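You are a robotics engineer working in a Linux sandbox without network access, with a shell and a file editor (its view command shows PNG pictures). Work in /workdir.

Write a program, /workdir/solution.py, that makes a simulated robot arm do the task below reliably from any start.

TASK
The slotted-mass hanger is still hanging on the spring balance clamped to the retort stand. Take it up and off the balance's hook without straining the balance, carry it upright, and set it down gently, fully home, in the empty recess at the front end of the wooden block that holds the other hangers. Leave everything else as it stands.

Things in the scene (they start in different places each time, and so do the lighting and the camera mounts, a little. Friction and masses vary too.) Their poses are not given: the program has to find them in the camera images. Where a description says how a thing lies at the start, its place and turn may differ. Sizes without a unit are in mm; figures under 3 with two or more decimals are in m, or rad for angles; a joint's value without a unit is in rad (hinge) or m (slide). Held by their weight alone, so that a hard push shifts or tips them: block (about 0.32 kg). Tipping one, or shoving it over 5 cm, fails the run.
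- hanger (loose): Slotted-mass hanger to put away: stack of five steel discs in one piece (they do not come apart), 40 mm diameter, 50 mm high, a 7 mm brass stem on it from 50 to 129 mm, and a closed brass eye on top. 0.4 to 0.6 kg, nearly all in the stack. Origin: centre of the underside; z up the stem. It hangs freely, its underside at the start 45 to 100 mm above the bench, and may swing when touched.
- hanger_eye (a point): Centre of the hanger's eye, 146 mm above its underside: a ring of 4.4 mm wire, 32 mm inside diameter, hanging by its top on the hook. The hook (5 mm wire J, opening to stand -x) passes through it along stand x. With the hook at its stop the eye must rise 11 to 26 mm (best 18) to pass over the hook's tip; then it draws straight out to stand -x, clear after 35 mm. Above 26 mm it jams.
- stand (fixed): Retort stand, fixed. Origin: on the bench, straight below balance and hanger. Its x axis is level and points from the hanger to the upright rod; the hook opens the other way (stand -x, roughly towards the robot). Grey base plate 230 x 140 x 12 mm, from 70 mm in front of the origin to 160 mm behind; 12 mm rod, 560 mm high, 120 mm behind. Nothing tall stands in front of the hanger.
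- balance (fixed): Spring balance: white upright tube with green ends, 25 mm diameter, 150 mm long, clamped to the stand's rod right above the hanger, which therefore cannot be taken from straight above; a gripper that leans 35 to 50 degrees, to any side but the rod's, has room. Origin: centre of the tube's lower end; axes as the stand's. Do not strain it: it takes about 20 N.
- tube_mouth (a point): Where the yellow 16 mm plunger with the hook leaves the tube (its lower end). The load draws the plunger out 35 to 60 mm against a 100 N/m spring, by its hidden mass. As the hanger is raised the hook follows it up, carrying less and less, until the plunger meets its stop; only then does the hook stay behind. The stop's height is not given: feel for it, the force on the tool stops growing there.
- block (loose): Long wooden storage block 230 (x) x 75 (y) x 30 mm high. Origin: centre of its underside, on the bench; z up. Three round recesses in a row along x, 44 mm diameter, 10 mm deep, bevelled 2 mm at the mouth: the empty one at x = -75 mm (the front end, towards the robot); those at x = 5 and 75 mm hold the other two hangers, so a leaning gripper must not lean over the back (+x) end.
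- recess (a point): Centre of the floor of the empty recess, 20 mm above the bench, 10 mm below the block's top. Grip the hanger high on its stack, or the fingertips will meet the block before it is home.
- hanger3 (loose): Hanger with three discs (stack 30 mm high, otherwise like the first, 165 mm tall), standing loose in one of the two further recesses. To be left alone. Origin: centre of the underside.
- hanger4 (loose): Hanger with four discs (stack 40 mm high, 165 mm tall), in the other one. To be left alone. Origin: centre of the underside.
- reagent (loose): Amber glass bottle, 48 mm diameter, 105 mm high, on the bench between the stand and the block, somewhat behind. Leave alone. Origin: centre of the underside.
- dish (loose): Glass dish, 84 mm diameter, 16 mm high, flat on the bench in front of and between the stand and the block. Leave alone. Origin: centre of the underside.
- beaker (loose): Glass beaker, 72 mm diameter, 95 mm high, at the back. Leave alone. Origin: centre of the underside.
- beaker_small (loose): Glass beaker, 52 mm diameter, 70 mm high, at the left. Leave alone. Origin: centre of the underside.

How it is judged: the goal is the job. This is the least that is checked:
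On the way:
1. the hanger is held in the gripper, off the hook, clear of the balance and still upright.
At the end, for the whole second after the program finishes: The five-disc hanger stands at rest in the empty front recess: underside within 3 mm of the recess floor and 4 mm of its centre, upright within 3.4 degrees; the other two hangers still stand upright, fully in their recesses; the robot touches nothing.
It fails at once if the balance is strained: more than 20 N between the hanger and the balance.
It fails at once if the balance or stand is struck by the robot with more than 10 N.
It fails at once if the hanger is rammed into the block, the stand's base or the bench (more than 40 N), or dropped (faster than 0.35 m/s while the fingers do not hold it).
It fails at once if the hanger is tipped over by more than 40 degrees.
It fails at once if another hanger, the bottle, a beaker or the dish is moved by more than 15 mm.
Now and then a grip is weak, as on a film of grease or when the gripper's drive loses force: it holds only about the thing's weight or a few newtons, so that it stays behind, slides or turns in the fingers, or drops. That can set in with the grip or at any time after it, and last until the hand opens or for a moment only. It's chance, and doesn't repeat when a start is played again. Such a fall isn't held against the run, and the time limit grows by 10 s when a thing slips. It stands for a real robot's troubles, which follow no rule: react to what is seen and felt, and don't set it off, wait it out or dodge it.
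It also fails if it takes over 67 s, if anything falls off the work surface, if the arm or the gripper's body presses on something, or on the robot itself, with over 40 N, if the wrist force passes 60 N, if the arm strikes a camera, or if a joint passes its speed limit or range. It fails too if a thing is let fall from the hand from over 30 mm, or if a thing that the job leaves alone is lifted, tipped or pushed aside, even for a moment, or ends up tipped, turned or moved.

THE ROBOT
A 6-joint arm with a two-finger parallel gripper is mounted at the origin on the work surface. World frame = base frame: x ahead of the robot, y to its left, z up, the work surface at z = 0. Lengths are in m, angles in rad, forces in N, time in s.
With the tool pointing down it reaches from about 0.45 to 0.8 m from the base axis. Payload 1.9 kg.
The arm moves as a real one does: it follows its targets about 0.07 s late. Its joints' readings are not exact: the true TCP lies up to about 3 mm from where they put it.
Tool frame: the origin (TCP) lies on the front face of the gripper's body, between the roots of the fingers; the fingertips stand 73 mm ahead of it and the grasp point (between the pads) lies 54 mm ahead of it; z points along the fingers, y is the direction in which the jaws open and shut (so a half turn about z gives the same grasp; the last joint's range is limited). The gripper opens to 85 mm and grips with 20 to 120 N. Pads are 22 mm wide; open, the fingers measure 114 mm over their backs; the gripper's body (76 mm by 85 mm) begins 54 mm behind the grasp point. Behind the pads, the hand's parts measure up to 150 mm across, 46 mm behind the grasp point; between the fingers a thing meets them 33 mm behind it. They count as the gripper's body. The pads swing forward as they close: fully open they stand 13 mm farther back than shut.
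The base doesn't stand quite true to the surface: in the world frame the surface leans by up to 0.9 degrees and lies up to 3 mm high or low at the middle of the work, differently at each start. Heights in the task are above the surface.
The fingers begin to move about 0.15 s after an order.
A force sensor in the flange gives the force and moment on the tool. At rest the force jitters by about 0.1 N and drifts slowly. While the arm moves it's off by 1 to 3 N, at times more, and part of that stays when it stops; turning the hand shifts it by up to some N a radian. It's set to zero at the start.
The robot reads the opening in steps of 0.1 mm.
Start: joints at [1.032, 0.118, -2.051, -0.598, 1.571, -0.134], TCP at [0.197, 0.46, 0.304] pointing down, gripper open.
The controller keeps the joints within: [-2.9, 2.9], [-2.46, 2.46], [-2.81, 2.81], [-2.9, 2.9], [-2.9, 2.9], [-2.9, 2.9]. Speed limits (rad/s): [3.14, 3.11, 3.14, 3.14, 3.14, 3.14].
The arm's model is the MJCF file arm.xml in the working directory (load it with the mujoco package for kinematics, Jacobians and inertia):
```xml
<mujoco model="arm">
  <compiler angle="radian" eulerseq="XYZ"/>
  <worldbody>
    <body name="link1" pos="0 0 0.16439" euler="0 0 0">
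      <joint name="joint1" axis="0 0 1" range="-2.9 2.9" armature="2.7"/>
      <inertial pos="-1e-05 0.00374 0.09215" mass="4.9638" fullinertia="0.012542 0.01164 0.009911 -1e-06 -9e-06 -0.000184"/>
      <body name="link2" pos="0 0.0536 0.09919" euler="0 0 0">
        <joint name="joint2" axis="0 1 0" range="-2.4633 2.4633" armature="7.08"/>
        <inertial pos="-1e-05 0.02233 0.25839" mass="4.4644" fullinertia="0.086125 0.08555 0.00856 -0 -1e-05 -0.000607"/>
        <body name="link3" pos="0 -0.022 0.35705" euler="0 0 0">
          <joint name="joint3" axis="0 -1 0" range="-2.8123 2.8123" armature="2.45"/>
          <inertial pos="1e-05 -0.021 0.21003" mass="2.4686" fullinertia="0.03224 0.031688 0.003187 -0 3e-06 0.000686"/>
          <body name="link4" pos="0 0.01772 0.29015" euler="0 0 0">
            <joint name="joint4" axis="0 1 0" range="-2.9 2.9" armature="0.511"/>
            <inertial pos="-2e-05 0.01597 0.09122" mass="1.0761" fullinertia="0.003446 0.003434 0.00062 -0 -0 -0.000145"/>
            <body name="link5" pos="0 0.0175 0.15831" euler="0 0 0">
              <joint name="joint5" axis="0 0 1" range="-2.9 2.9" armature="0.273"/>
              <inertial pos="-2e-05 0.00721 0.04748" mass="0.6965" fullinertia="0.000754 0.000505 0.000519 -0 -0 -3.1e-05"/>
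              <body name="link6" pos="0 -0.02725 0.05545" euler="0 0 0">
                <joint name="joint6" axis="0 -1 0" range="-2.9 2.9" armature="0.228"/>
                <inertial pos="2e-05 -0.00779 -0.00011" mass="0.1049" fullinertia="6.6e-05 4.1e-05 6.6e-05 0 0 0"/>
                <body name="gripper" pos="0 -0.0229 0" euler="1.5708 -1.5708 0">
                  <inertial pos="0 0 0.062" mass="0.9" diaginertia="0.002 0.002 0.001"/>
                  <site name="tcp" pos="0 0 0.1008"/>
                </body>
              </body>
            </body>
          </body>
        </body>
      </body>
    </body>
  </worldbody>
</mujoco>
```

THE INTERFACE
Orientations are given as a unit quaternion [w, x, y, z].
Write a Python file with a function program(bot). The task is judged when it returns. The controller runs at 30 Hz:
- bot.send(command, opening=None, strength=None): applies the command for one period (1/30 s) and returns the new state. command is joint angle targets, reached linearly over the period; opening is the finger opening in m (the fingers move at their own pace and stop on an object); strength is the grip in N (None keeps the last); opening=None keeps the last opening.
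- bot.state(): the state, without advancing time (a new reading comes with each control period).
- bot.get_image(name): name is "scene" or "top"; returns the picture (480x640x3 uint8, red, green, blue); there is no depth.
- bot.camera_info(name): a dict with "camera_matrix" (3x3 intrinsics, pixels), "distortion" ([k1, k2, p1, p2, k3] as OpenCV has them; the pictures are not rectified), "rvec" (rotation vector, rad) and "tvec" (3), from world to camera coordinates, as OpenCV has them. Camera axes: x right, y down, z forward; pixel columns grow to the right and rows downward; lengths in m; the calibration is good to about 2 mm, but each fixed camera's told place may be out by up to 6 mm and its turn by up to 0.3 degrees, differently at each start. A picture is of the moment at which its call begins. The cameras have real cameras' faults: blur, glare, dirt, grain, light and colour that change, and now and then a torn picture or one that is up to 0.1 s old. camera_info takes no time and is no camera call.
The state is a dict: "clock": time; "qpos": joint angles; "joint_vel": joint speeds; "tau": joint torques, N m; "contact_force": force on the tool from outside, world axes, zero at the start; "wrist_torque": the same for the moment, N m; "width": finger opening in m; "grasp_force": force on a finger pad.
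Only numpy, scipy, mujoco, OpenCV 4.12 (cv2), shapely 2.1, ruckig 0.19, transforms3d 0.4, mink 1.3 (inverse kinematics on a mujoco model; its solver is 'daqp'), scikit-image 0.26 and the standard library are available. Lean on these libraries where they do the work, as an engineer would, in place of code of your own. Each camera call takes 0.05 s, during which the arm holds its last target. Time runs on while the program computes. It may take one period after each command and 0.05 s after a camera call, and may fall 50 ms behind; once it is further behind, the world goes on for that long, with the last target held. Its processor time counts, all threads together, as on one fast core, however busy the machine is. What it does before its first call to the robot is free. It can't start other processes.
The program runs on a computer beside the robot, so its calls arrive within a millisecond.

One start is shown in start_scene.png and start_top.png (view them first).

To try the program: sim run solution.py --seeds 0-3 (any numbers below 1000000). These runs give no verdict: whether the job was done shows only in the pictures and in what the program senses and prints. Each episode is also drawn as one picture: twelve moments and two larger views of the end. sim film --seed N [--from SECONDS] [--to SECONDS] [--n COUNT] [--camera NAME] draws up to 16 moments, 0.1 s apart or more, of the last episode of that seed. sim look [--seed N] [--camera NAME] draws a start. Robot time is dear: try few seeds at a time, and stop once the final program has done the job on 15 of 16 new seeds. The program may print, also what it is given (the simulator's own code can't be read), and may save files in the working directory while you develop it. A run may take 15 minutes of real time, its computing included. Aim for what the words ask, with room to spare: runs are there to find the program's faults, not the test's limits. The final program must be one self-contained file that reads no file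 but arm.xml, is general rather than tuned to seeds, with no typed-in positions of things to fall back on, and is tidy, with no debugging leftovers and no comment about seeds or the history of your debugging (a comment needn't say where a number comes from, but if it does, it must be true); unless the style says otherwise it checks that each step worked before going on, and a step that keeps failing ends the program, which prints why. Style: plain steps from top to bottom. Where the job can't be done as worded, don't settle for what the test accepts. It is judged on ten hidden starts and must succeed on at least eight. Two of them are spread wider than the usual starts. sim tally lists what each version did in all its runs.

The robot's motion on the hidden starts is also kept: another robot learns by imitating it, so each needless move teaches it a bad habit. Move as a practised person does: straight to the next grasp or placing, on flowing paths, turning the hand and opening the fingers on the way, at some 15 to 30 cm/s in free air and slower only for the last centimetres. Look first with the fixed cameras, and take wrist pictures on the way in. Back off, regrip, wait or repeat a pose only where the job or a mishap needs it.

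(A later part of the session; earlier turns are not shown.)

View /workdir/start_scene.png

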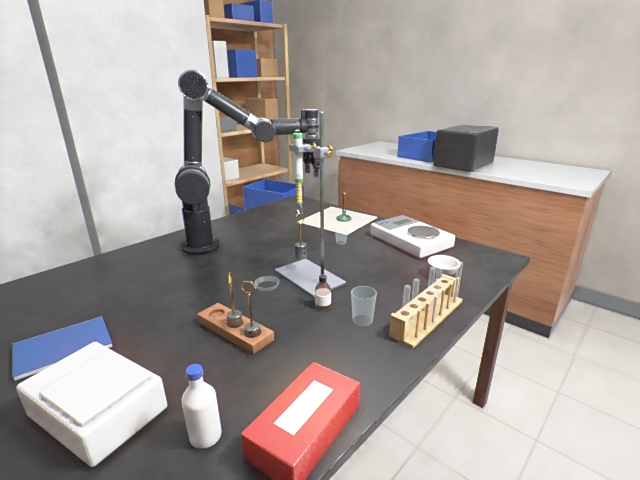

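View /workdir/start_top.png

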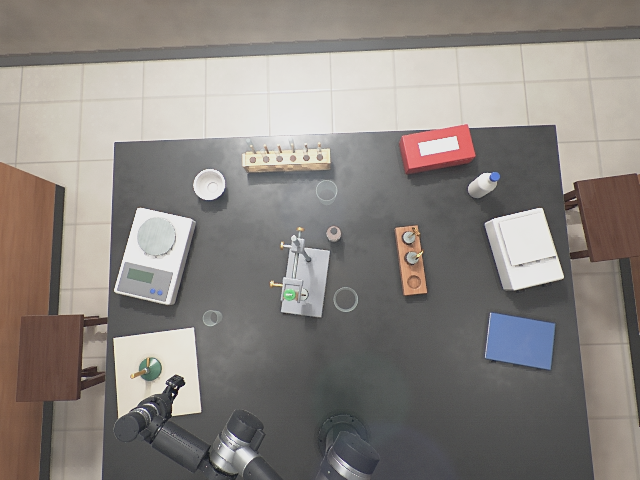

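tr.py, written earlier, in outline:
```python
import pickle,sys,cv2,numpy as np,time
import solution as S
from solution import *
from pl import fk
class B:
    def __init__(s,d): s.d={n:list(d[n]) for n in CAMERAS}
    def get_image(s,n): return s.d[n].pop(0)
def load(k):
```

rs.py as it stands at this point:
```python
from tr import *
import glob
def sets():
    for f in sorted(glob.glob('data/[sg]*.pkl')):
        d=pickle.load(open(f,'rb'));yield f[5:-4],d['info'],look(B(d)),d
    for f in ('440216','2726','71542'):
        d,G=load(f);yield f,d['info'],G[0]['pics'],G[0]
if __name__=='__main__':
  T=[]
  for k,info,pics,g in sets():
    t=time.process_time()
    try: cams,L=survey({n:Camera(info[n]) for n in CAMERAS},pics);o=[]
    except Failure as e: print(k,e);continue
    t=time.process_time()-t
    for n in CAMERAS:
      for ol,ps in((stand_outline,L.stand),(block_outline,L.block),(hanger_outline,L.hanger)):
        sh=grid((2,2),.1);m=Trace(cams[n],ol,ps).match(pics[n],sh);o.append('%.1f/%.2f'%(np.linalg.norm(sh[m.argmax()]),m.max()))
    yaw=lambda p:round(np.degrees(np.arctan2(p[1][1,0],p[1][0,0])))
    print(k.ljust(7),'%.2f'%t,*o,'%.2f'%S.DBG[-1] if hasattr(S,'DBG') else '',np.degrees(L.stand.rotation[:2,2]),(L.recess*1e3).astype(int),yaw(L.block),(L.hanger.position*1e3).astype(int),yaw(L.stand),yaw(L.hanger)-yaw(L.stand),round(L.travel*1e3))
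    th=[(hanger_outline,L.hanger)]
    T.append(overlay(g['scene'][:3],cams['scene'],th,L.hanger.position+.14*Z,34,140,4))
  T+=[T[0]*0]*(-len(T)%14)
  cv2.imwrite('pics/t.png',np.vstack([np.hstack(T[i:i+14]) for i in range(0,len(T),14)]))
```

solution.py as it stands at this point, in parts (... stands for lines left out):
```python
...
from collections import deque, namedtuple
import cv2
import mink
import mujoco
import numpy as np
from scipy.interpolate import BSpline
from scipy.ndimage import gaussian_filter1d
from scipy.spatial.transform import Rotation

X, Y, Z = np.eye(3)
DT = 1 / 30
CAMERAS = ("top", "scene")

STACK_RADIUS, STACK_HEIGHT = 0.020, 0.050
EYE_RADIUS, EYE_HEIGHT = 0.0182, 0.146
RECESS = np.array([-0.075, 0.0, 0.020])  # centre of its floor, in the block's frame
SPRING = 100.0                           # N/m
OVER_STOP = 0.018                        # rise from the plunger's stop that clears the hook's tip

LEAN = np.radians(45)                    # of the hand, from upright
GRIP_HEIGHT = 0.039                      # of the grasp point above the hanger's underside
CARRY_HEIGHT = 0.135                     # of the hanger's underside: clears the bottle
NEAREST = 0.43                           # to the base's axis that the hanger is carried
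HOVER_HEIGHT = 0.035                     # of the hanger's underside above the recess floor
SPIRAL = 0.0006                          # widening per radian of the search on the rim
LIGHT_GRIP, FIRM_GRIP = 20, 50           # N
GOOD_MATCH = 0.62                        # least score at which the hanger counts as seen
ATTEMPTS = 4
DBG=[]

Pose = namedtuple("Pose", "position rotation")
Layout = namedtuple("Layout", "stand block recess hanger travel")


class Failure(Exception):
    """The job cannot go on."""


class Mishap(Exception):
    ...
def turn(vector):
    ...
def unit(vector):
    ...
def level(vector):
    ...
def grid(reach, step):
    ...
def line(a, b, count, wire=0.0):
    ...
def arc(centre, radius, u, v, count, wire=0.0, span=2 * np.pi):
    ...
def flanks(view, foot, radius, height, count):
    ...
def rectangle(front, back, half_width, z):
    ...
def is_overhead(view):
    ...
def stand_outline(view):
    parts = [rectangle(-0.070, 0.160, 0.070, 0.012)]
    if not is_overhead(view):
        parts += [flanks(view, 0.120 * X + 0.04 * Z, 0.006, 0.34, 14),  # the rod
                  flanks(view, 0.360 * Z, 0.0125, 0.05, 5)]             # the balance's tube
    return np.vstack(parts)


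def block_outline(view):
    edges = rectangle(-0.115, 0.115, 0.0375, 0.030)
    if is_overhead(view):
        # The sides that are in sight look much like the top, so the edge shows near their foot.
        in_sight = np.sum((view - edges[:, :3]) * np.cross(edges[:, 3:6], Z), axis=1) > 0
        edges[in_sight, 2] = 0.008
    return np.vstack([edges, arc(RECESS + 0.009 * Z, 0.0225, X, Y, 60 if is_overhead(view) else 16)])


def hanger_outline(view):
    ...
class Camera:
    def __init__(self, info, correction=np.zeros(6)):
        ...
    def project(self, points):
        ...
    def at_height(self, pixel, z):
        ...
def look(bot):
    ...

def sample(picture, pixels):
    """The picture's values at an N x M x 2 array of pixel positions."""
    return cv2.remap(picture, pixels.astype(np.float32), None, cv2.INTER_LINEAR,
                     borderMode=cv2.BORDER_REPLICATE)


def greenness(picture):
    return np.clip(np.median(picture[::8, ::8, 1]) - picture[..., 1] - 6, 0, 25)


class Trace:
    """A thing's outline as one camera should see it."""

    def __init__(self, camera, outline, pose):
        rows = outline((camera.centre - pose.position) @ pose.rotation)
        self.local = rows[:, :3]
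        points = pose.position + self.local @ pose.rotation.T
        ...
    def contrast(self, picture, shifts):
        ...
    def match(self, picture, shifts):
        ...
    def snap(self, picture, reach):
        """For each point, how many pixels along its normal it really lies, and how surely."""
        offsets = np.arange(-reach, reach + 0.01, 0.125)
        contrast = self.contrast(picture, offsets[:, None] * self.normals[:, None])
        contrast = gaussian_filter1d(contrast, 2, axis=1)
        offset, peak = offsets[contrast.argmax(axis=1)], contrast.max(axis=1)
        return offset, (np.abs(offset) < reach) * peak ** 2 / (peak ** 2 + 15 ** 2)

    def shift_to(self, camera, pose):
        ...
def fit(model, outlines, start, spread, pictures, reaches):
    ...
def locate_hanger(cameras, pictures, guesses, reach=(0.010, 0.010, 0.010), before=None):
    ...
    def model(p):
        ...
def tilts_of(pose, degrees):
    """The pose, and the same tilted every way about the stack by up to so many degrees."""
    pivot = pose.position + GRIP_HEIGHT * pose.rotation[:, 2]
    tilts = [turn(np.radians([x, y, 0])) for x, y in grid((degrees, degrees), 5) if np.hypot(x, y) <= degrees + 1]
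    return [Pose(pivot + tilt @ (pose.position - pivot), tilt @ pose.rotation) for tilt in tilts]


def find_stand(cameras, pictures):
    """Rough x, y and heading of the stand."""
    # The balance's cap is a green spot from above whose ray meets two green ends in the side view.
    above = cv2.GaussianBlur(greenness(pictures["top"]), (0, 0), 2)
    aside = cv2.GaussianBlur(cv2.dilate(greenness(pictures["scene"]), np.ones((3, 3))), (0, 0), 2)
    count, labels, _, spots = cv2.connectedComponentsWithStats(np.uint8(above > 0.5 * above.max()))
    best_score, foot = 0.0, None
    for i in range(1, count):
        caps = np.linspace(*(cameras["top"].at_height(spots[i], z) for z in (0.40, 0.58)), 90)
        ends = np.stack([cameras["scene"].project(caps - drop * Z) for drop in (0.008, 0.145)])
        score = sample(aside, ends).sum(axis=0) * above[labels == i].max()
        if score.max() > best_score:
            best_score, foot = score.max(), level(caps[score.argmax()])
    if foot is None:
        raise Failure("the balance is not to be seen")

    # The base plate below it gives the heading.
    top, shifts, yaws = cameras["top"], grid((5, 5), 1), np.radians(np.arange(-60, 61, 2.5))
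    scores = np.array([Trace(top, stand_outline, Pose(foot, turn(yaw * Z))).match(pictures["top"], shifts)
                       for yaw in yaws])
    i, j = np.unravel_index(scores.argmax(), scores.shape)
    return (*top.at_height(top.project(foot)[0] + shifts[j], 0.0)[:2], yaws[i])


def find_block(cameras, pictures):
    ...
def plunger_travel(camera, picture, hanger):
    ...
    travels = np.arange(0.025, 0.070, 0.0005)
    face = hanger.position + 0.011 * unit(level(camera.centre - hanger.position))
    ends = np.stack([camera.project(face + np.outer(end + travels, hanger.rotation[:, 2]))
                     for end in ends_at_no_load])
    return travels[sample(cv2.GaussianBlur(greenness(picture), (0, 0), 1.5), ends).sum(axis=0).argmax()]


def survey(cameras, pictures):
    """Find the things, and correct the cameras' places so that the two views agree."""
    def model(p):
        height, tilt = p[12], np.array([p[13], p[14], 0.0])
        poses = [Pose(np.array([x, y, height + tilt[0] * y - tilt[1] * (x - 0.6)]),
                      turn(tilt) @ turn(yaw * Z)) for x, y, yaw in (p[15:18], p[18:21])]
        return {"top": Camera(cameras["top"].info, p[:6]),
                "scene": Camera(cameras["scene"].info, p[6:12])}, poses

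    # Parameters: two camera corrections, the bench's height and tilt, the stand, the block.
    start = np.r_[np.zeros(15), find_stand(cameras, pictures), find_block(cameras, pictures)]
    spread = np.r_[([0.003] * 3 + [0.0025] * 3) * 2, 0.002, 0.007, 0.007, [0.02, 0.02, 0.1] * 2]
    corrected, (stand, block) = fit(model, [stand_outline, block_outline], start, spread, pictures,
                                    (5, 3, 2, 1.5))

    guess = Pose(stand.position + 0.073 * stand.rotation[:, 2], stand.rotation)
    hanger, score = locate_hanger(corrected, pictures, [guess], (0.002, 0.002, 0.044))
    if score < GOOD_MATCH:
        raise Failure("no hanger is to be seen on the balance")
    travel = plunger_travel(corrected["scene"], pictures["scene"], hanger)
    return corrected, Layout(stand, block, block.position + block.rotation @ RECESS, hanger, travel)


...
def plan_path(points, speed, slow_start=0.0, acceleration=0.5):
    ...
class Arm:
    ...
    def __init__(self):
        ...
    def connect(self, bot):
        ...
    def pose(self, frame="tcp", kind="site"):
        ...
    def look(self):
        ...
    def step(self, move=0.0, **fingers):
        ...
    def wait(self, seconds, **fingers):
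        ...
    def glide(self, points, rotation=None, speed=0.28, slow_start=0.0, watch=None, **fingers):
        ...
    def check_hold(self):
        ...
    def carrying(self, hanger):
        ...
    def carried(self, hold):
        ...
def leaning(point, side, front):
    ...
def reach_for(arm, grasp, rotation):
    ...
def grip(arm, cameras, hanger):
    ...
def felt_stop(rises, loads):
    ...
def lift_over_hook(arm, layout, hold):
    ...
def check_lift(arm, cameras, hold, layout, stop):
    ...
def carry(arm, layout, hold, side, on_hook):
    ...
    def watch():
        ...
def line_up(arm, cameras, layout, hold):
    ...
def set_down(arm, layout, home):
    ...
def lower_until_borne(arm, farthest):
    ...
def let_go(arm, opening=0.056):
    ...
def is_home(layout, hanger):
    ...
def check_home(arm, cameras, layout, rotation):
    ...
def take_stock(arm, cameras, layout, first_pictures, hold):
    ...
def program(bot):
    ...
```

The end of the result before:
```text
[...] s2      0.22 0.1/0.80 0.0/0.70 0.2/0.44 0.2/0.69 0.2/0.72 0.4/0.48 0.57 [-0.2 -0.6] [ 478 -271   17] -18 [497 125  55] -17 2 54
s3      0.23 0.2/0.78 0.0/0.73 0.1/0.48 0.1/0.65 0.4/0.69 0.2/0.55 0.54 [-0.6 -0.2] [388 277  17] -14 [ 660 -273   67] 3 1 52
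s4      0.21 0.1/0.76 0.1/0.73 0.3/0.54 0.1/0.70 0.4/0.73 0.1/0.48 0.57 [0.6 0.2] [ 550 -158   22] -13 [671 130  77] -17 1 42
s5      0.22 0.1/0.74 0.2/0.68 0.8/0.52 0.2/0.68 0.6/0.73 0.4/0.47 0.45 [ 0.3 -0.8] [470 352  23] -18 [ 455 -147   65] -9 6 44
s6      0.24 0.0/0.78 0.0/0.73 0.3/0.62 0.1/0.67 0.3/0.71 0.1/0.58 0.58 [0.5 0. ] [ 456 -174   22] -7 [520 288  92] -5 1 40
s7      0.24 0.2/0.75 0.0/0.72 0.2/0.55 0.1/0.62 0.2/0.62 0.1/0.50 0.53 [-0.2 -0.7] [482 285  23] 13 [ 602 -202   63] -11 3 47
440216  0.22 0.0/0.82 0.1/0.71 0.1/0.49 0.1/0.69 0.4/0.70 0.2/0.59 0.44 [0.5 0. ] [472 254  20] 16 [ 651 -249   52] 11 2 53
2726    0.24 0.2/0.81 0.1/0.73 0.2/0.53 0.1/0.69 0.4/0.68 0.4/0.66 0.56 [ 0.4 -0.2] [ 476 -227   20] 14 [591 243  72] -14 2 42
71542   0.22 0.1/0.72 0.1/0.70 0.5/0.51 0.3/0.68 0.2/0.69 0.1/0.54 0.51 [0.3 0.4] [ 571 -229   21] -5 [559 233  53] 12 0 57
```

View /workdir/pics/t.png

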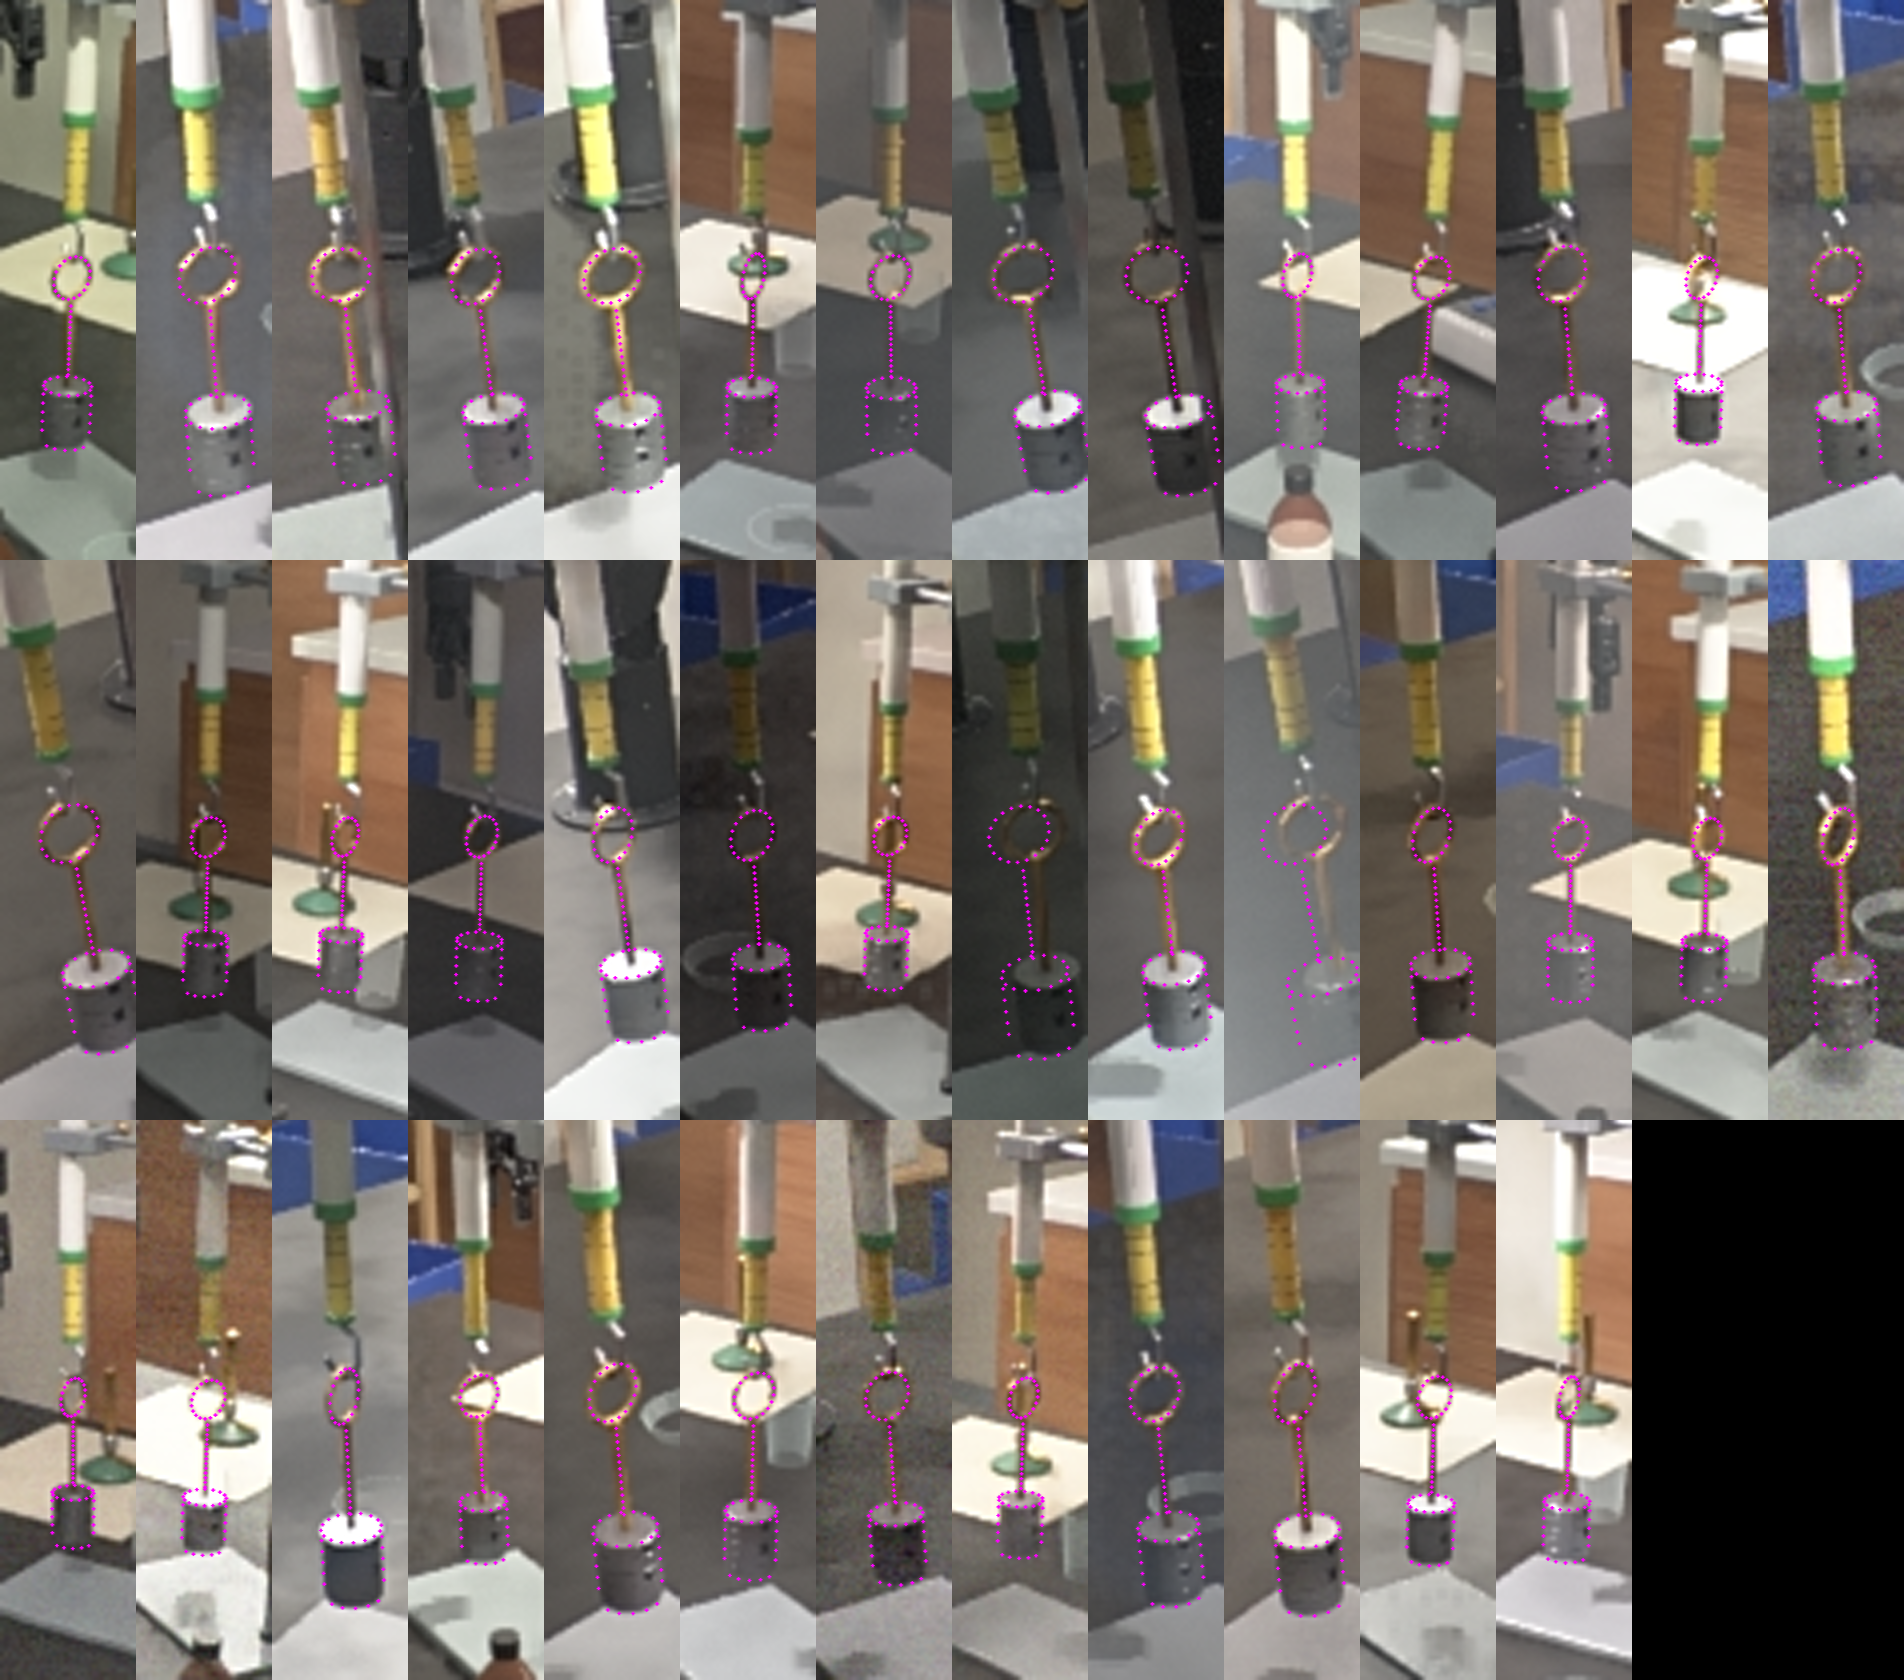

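```bash
cd /workdir; python - <<'E'
from tr import *
R=[]
for k in('g200950','g484182','g544298','g181550'):
    d=pickle.load(open(f'data/{k}.pkl','rb'));R.append(np.vstack([cv2.resize(np.median(d['top'],0).astype(np.uint8)[150:390,160:480],None,fx=1.5,fy=1.5),cv2.resize(np.median(d['scene'],0).astype(np.uint8)[80:400,130:450],None,fx=1.5,fy=1.5)])[...,::-1])
cv2.imwrite('pics/t.png',np.hstack(R))
E
```

View /workdir/pics/t.png

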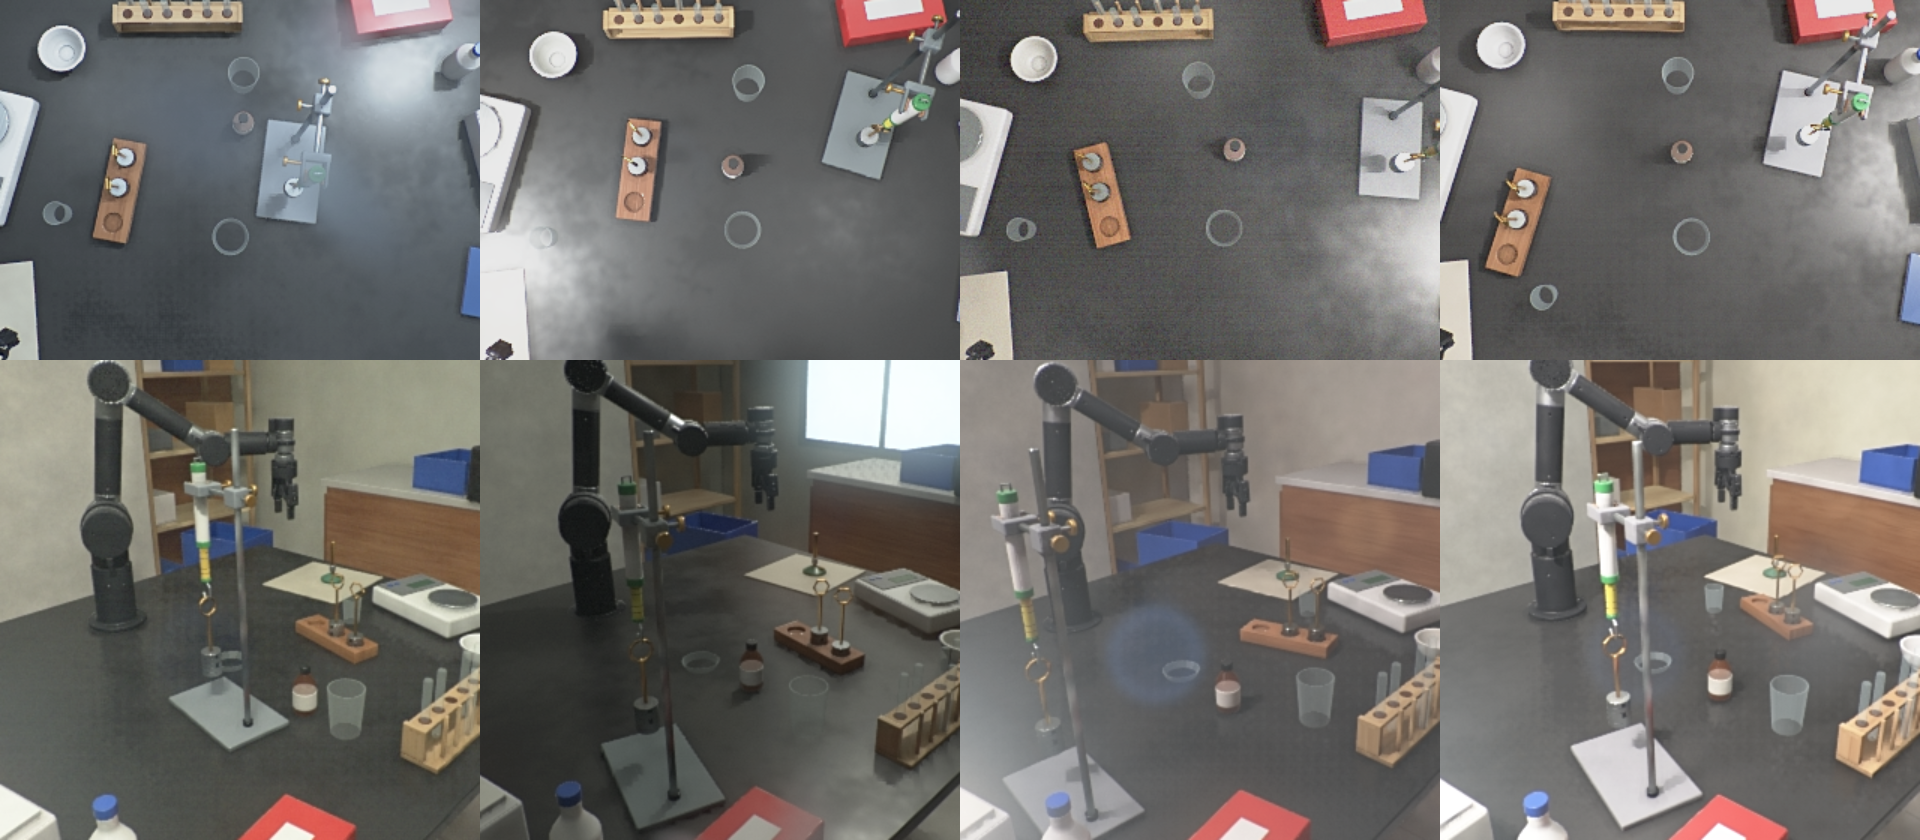

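```bash
cd /workdir; python - <<'E'
s=open('solution.py').read()
a=s.index("def find_stand(");b=s.index("def survey(")
s=s[:a]+'''def find_slab(cameras, pictures, outline, slab):
    """Rough x, y and heading of a thing that has a rectangular top face and lies within reach."""
    front, back, half_width, z = slab
    cell, size = 0.004, 320
    middle = np.array([0.6, 0.0, z])
    cells = (np.stack(np.mgrid[:size, :size], axis=-1) - size / 2) * cell
    length, width = round((back - front) / cell), round(2 * half_width / cell)
    flat = middle + np.pad(cells, ((0, 0), (0, 0), (0, 1)))
    corners = flat[[0, 0, -1, -1], [0, -1, 0, -1]]
    smooth = cv2.GaussianBlur(pictures["top"], (0, 0), 0.8)
    square = np.float32([[0, 0], [1, 0], [0, 1], [1, 1]]) * (size - 1)

    # In a plan view turned to each heading, look for edges along all four sides.
    found = []
    for yaw in np.radians(np.arange(-48, 49, 4)):
        rotation = turn(yaw * Z)
        pixels = cameras["top"].project(middle + (corners - middle) @ rotation.T)
        warp = cv2.getPerspectiveTransform(np.float32(pixels), square)
        plan = cv2.warpPerspective(smooth, warp, (size, size), borderMode=cv2.BORDER_REPLICATE)
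        ends, sides = (np.linalg.norm(np.roll(plan, 1, k) - np.roll(plan, -1, k), axis=2) for k in (0, 1))
        ends, sides = cv2.blur(ends / (ends + 15), (width, 1)), cv2.blur(sides / (sides + 15), (1, length))
        score = sum(np.roll(ends, k * (length // 2), 0) + 2 * np.roll(sides, k * (width // 2), 1)
                    for k in (-1, 1))
        for i, j in np.argwhere((score == cv2.dilate(score, np.ones((21, 21)))) & (score > 1.2)):
            origin = level(middle + rotation @ (flat[i, j] - middle - (front + back) / 2 * X))
            if 0.35 < np.linalg.norm(origin) < 0.9:
                found.append((score[i, j], *origin[:2], yaw))

    def clearness(place):
        pose = Pose(np.array([*place[:2], 0.0]), turn(place[2] * Z))
        return sum(Trace(camera, outline, pose).match(pictures[name], grid((reach, reach), 1)).max()
                   for (name, camera), reach in zip(cameras.items(), (2, 8)))

    if not found:
        raise Failure("the stand or the block is not to be seen")
    DBG.append(sorted([round(clearness(place),2) for _, *place in sorted(found)[-10:]])[::-1]+[len(found)])
    return max((place for _, *place in sorted(found)[-10:]), key=clearness)


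'''+s[b:]
s=s.replace('''np.r_[np.zeros(15), find_stand(cameras, pictures), find_block(cameras, pictures)]''','''np.r_[np.zeros(15), find_slab(cameras, pictures, stand_outline, PLATE),
                  find_slab(cameras, pictures, block_outline, BLOCK)]''').replace("(5, 3, 2, 1.5)","(9, 3, 2, 1.5)")
s=s.replace("rectangle(-0.070, 0.160, 0.070, 0.012)","rectangle(*PLATE)").replace("rectangle(-0.115, 0.115, 0.0375, 0.030)","rectangle(*BLOCK)")
s=s.replace("RECESS = np","PLATE = (-0.070, 0.160, 0.070, 0.012)    # the stand's base: front, back, half width, top\nBLOCK = (-0.115, 0.115, 0.0375, 0.030)\nRECESS = np",1)
s=s.replace('''        offsets = np.arange(-reach, reach + 0.01, 0.125)
''','''        if reach > 3:  # so far off, only the outline as a whole can be recognised
            shifts = grid((reach, reach), 1)
            return self.normals @ shifts[self.match(picture, shifts).argmax()], np.full(len(self.wire), 0.5)
        offsets = np.arange(-reach, reach + 0.01, 0.125)
''')
a=s.index("def greenness");b=s.index("class Trace");s=s[:a]+s[b:]
s=s.replace('''    travel = plunger_travel(corrected["scene"], pictures["scene"], hanger)
''','').replace("@ RECESS, hanger, travel)","@ RECESS, hanger)").replace('recess hanger travel"','recess hanger"')
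open('solution.py','w').write(s)
E
sed -i "s/'%.2f'%S.DBG\[-1\] if hasattr(S,'DBG') else ''/[d[0] for d in S.DBG[-2:]] if hasattr(S,'DBG') else ''/; s/,round(L.travel\*1e3)//" rs.py; OMP_NUM_THREADS=1 python rs.py | sed 's/np.float[0-9]*//g'
```

```text
g123858 0.39 0.1/0.72 0.1/0.73 0.0/0.59 0.2/0.62 0.1/0.66 0.1/0.54 [(1.32), (1.29)] [-0.1  0.5] [ 507 -213   22] -11 [567 163  56] -16 4
g181550 0.38 0.2/0.79 0.0/0.72 0.2/0.63 0.0/0.72 0.1/0.49 0.4/0.54 [(1.43), (1.16)] [-0.4  0.4] [391 401  15] -15 [ 650 -256   80] -13 1
g190037 0.37 0.3/0.68 0.1/0.69 0.2/0.60 0.1/0.71 0.1/0.65 0.1/0.51 [(1.13), (1.23)] [-0.1 -0.5] [411 334  21] 2 [ 497 -321   66] -17 -1
g200950 0.38 0.1/0.66 0.0/0.70 0.2/0.52 0.1/0.67 0.2/0.53 0.3/0.46 [(1.24), (1.15)] [-0.3 -0.6] [462 306  22] -10 [533 -98  73] -8 5
g20931  0.40 0.1/0.78 0.1/0.69 0.4/0.47 0.1/0.68 0.0/0.63 0.1/0.53 [(1.34), (1.29)] [-0.5 -0.4] [521 273  21] -13 [ 564 -258   86] -1 1
g226012 0.39 0.1/0.80 0.0/0.74 0.2/0.51 0.3/0.74 0.3/0.70 0.1/0.66 [(1.41), (1.38)] [-0.4 -0.5] [418 262  21] -12 [ 561 -318   61] -7 0
g244008 0.42 0.1/0.79 0.1/0.73 0.3/0.52 0.1/0.67 0.3/0.73 0.3/0.52 [(1.41), (1.29)] [0.3 0.2] [ 561 -132   19] -13 [624 154  73] 9 1
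g248523 0.39 0.0/0.70 0.1/0.70 0.2/0.59 0.1/0.50 0.2/0.50 0.4/0.36 [(1.1), (1.16)] [0.6 0.3] [ 434 -285   24] -16 [638 138  69] -17 -1
g280529 0.41 0.0/0.79 0.1/0.72 0.7/0.48 0.4/0.62 0.1/0.68 0.3/0.59 [(1.19), (1.32)] [ 0.8 -0. ] [492 172  20] 2 [ 566 -340   65] -10 0
g313015 0.47 0.2/0.82 0.1/0.75 1.2/0.42 0.4/0.61 0.2/0.57 0.3/0.53 [(1.24), (1.28)] [-0.5 -0.5] [458 200  18] 3 [ 535 -343   80] -17 -3
g356048 0.55 0.1/0.80 0.4/0.67 0.2/0.41 0.3/0.61 0.1/0.57 0.5/0.39 [(1.3), (1.2)] [-0.3  0.8] [ 494 -354   24] 0 [505 111  56] 5 -2
g362153 0.53 0.1/0.75 0.0/0.71 0.4/0.64 0.1/0.62 0.1/0.64 0.6/0.37 [(1.22), (1.2)] [ 0.1 -0.6] [ 503 -181   16] -6 [661 254  75] -18 0
g377146 0.53 0.0/0.75 0.1/0.69 0.1/0.46 0.1/0.65 0.1/0.73 0.4/0.48 [(1.24), (1.33)] [-0.2 -0.6] [392 308  21] -16 [ 565 -269   71] 0 5
g393226 0.54 0.3/0.77 0.1/0.68 1.8/0.51 0.1/0.72 0.3/0.69 0.1/0.62 [(1.4), (1.33)] [ 0.  -0.7] [ 474 -243   16] 4 [569 233  86] -5 -2
g399108 0.54 0.1/0.72 0.1/0.61 0.2/0.49 0.1/0.69 0.4/0.73 0.2/0.55 [(1.24), (1.3)] [ 0.3 -0.1] [485 313  21] -20 [ 638 -180   75] -10 3
g40276  0.57 0.2/0.81 0.0/0.70 0.2/0.62 0.2/0.60 0.0/0.63 0.3/0.54 [(1.32), (1.29)] [-0.3  0.4] [447 226  17] 20 [ 553 -395   62] 1 -2
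g406756 0.53 0.2/0.73 0.1/0.66 0.3/0.55 0.1/0.57 0.1/0.51 0.4/0.42 [(1.23), (1.05)] [-0.2  0.2] [ 529 -268   21] 18 [501 330  76] -18 1
g413717 0.55 0.1/0.75 0.0/0.72 0.1/0.59 0.6/0.66 0.2/0.68 0.1/0.52 [(1.39), (1.34)] [-0.3  0.6] [ 468 -149   19] -15 [499 339  65] 4 -8
g417856 0.56 0.1/0.75 0.0/0.72 0.3/0.53 0.1/0.56 0.1/0.52 0.4/0.39 [(1.13), (1.15)] [0.6 0.4] [ 396 -182   22] 12 [476 201  77] -5 2
g450155 0.54 0.2/0.79 0.0/0.73 0.7/0.54 0.0/0.72 0.1/0.72 0.4/0.65 [(1.35), (1.35)] [ 0.3 -0.3] [427 119  21] 16 [ 496 -287   67] 18 -1
g472778 0.53 0.1/0.68 0.2/0.54 0.3/0.47 0.0/0.61 0.2/0.66 0.2/0.46 [(1.21), (1.17)] [-0.1  0.1] [445 321  19] 7 [620 -84  67] -7 1
g475982 0.53 0.1/0.76 0.1/0.68 0.1/0.51 0.2/0.66 0.4/0.71 0.1/0.54 [(1.38), (1.28)] [-0.   0.4] [ 460 -279   21] -15 [462 356  72] -19 3
g484182 0.55 0.2/0.73 0.0/0.71 0.3/0.60 0.3/0.54 0.5/0.60 0.3/0.38 [(1.09), (1.2)] [ 0.7 -0. ] [516 242  20] -7 [ 649 -276   66] -18 7
g490861 0.56 0.1/0.78 0.1/0.69 0.6/0.49 0.1/0.68 0.1/0.71 0.1/0.61 [(1.28), (1.29)] [0.5 0.1] [494 279  20] 14 [ 603 -255   51] 6 -2
g544298 0.54 0.0/0.77 0.1/0.72 0.3/0.62 0.1/0.49 0.5/0.52 0.2/0.34 [(1.05), (1.13)] [0.4 0. ] [468 256  20] 14 [ 590 -390   73] -6 -2
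g566394 0.55 0.2/0.80 0.1/0.73 0.0/0.46 0.0/0.69 0.2/0.71 0.3/0.54 [(1.4), (1.36)] [0.3 0.6] [416 222  17] -17 [ 613 -172   74] 8 2
g622681 0.52 0.3/0.68 0.0/0.69 0.1/0.65 0.1/0.59 0.1/0.63 0.3/0.41 [(1.21), (1.23)] [0.2 0.8] [ 464 -278   24] -5 [470 163  79] -9 -1
g73145  0.52 0.0/0.77 0.2/0.68 0.1/0.70 0.1/0.66 0.3/0.65 0.2/0.50 [(1.41), (1.24)] [0.5 0.4] [ 529 -258   22] 15 [541 285  72] -4 0
g81254  0.51 0.0/0.72 0.1/0.70 0.3/0.57 0.2/0.69 0.5/0.61 0.1/0.64 [(1.31), (1.25)] [-0.3 -0. ] [465 115  19] 9 [ 664 -186   66] 14 3
g86921  0.56 0.1/0.75 0.0/0.73 0.3/0.65 0.4/0.64 0.1/0.64 0.3/0.55 [(1.23), (1.34)] [0.2 0. ] [ 460 -224   19] 16 [429 344  65] 6 -4
s0      0.57 0.0/0.77 0.1/0.73 0.2/0.56 0.1/0.72 0.4/0.68 0.4/0.55 [(1.45), (1.33)] [ 0.2 -0.4] [ 500 -119   20] 9 [493 298  58] -20 3
s1      0.57 0.1/0.78 0.0/0.72 0.1/0.57 0.1/0.73 0.4/0.68 0.4/0.67 [(1.32), (1.34)] [ 0.8 -0.3] [496 242  20] -4 [ 637 -172   69] 18 2
s2      0.57 0.1/0.80 0.0/0.70 0.1/0.44 0.1/0.69 0.2/0.72 0.4/0.48 [(1.4), (1.27)] [-0.2 -0.6] [ 478 -271   17] -18 [497 125  56] -17 2
s3      0.59 0.2/0.78 0.0/0.73 0.2/0.48 0.1/0.65 0.1/0.69 0.2/0.55 [(1.36), (1.35)] [-0.6 -0.2] [388 277  17] -14 [ 660 -273   67] 3 2
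s4      0.61 0.1/0.76 0.1/0.73 0.3/0.54 0.1/0.70 0.2/0.73 0.1/0.48 [(1.39), (1.34)] [0.6 0.2] [ 550 -158   22] -13 [671 130  77] -17 1
s5      0.61 0.1/0.74 0.2/0.68 0.8/0.52 0.2/0.68 0.6/0.73 0.4/0.47 [(1.33), (1.33)] [ 0.3 -0.8] [470 352  23] -18 [ 455 -147   65] -9 7
s6      0.60 0.0/0.78 0.0/0.73 0.3/0.62 0.1/0.67 0.3/0.71 0.1/0.58 [(1.4), (1.3)] [0.5 0. ] [ 456 -174   22] -7 [520 288  91] -5 0
s7      0.55 0.2/0.75 0.0/0.72 0.2/0.55 0.1/0.62 0.2/0.62 0.1/0.50 [(1.27), (1.28)] [-0.2 -0.7] [482 285  23] 13 [ 602 -202   63] -11 2
440216  0.57 0.1/0.82 0.1/0.71 0.2/0.48 0.1/0.69 0.4/0.70 0.3/0.59 [(1.42), (1.36)] [0.5 0. ] [472 254  20] 16 [ 651 -249   52] 11 1
2726    0.57 0.2/0.81 0.1/0.73 0.1/0.53 0.1/0.69 0.4/0.68 0.4/0.66 [(1.4), (1.32)] [ 0.4 -0.2] [ 476 -227   20] 13 [591 243  72] -14 2
71542   0.59 0.2/0.72 0.1/0.70 0.5/0.51 0.3/0.68 0.2/0.69 0.1/0.54 [(1.38), (1.27)] [0.3 0.4] [ 570 -229   21] -5 [559 233  53] 12 0
```

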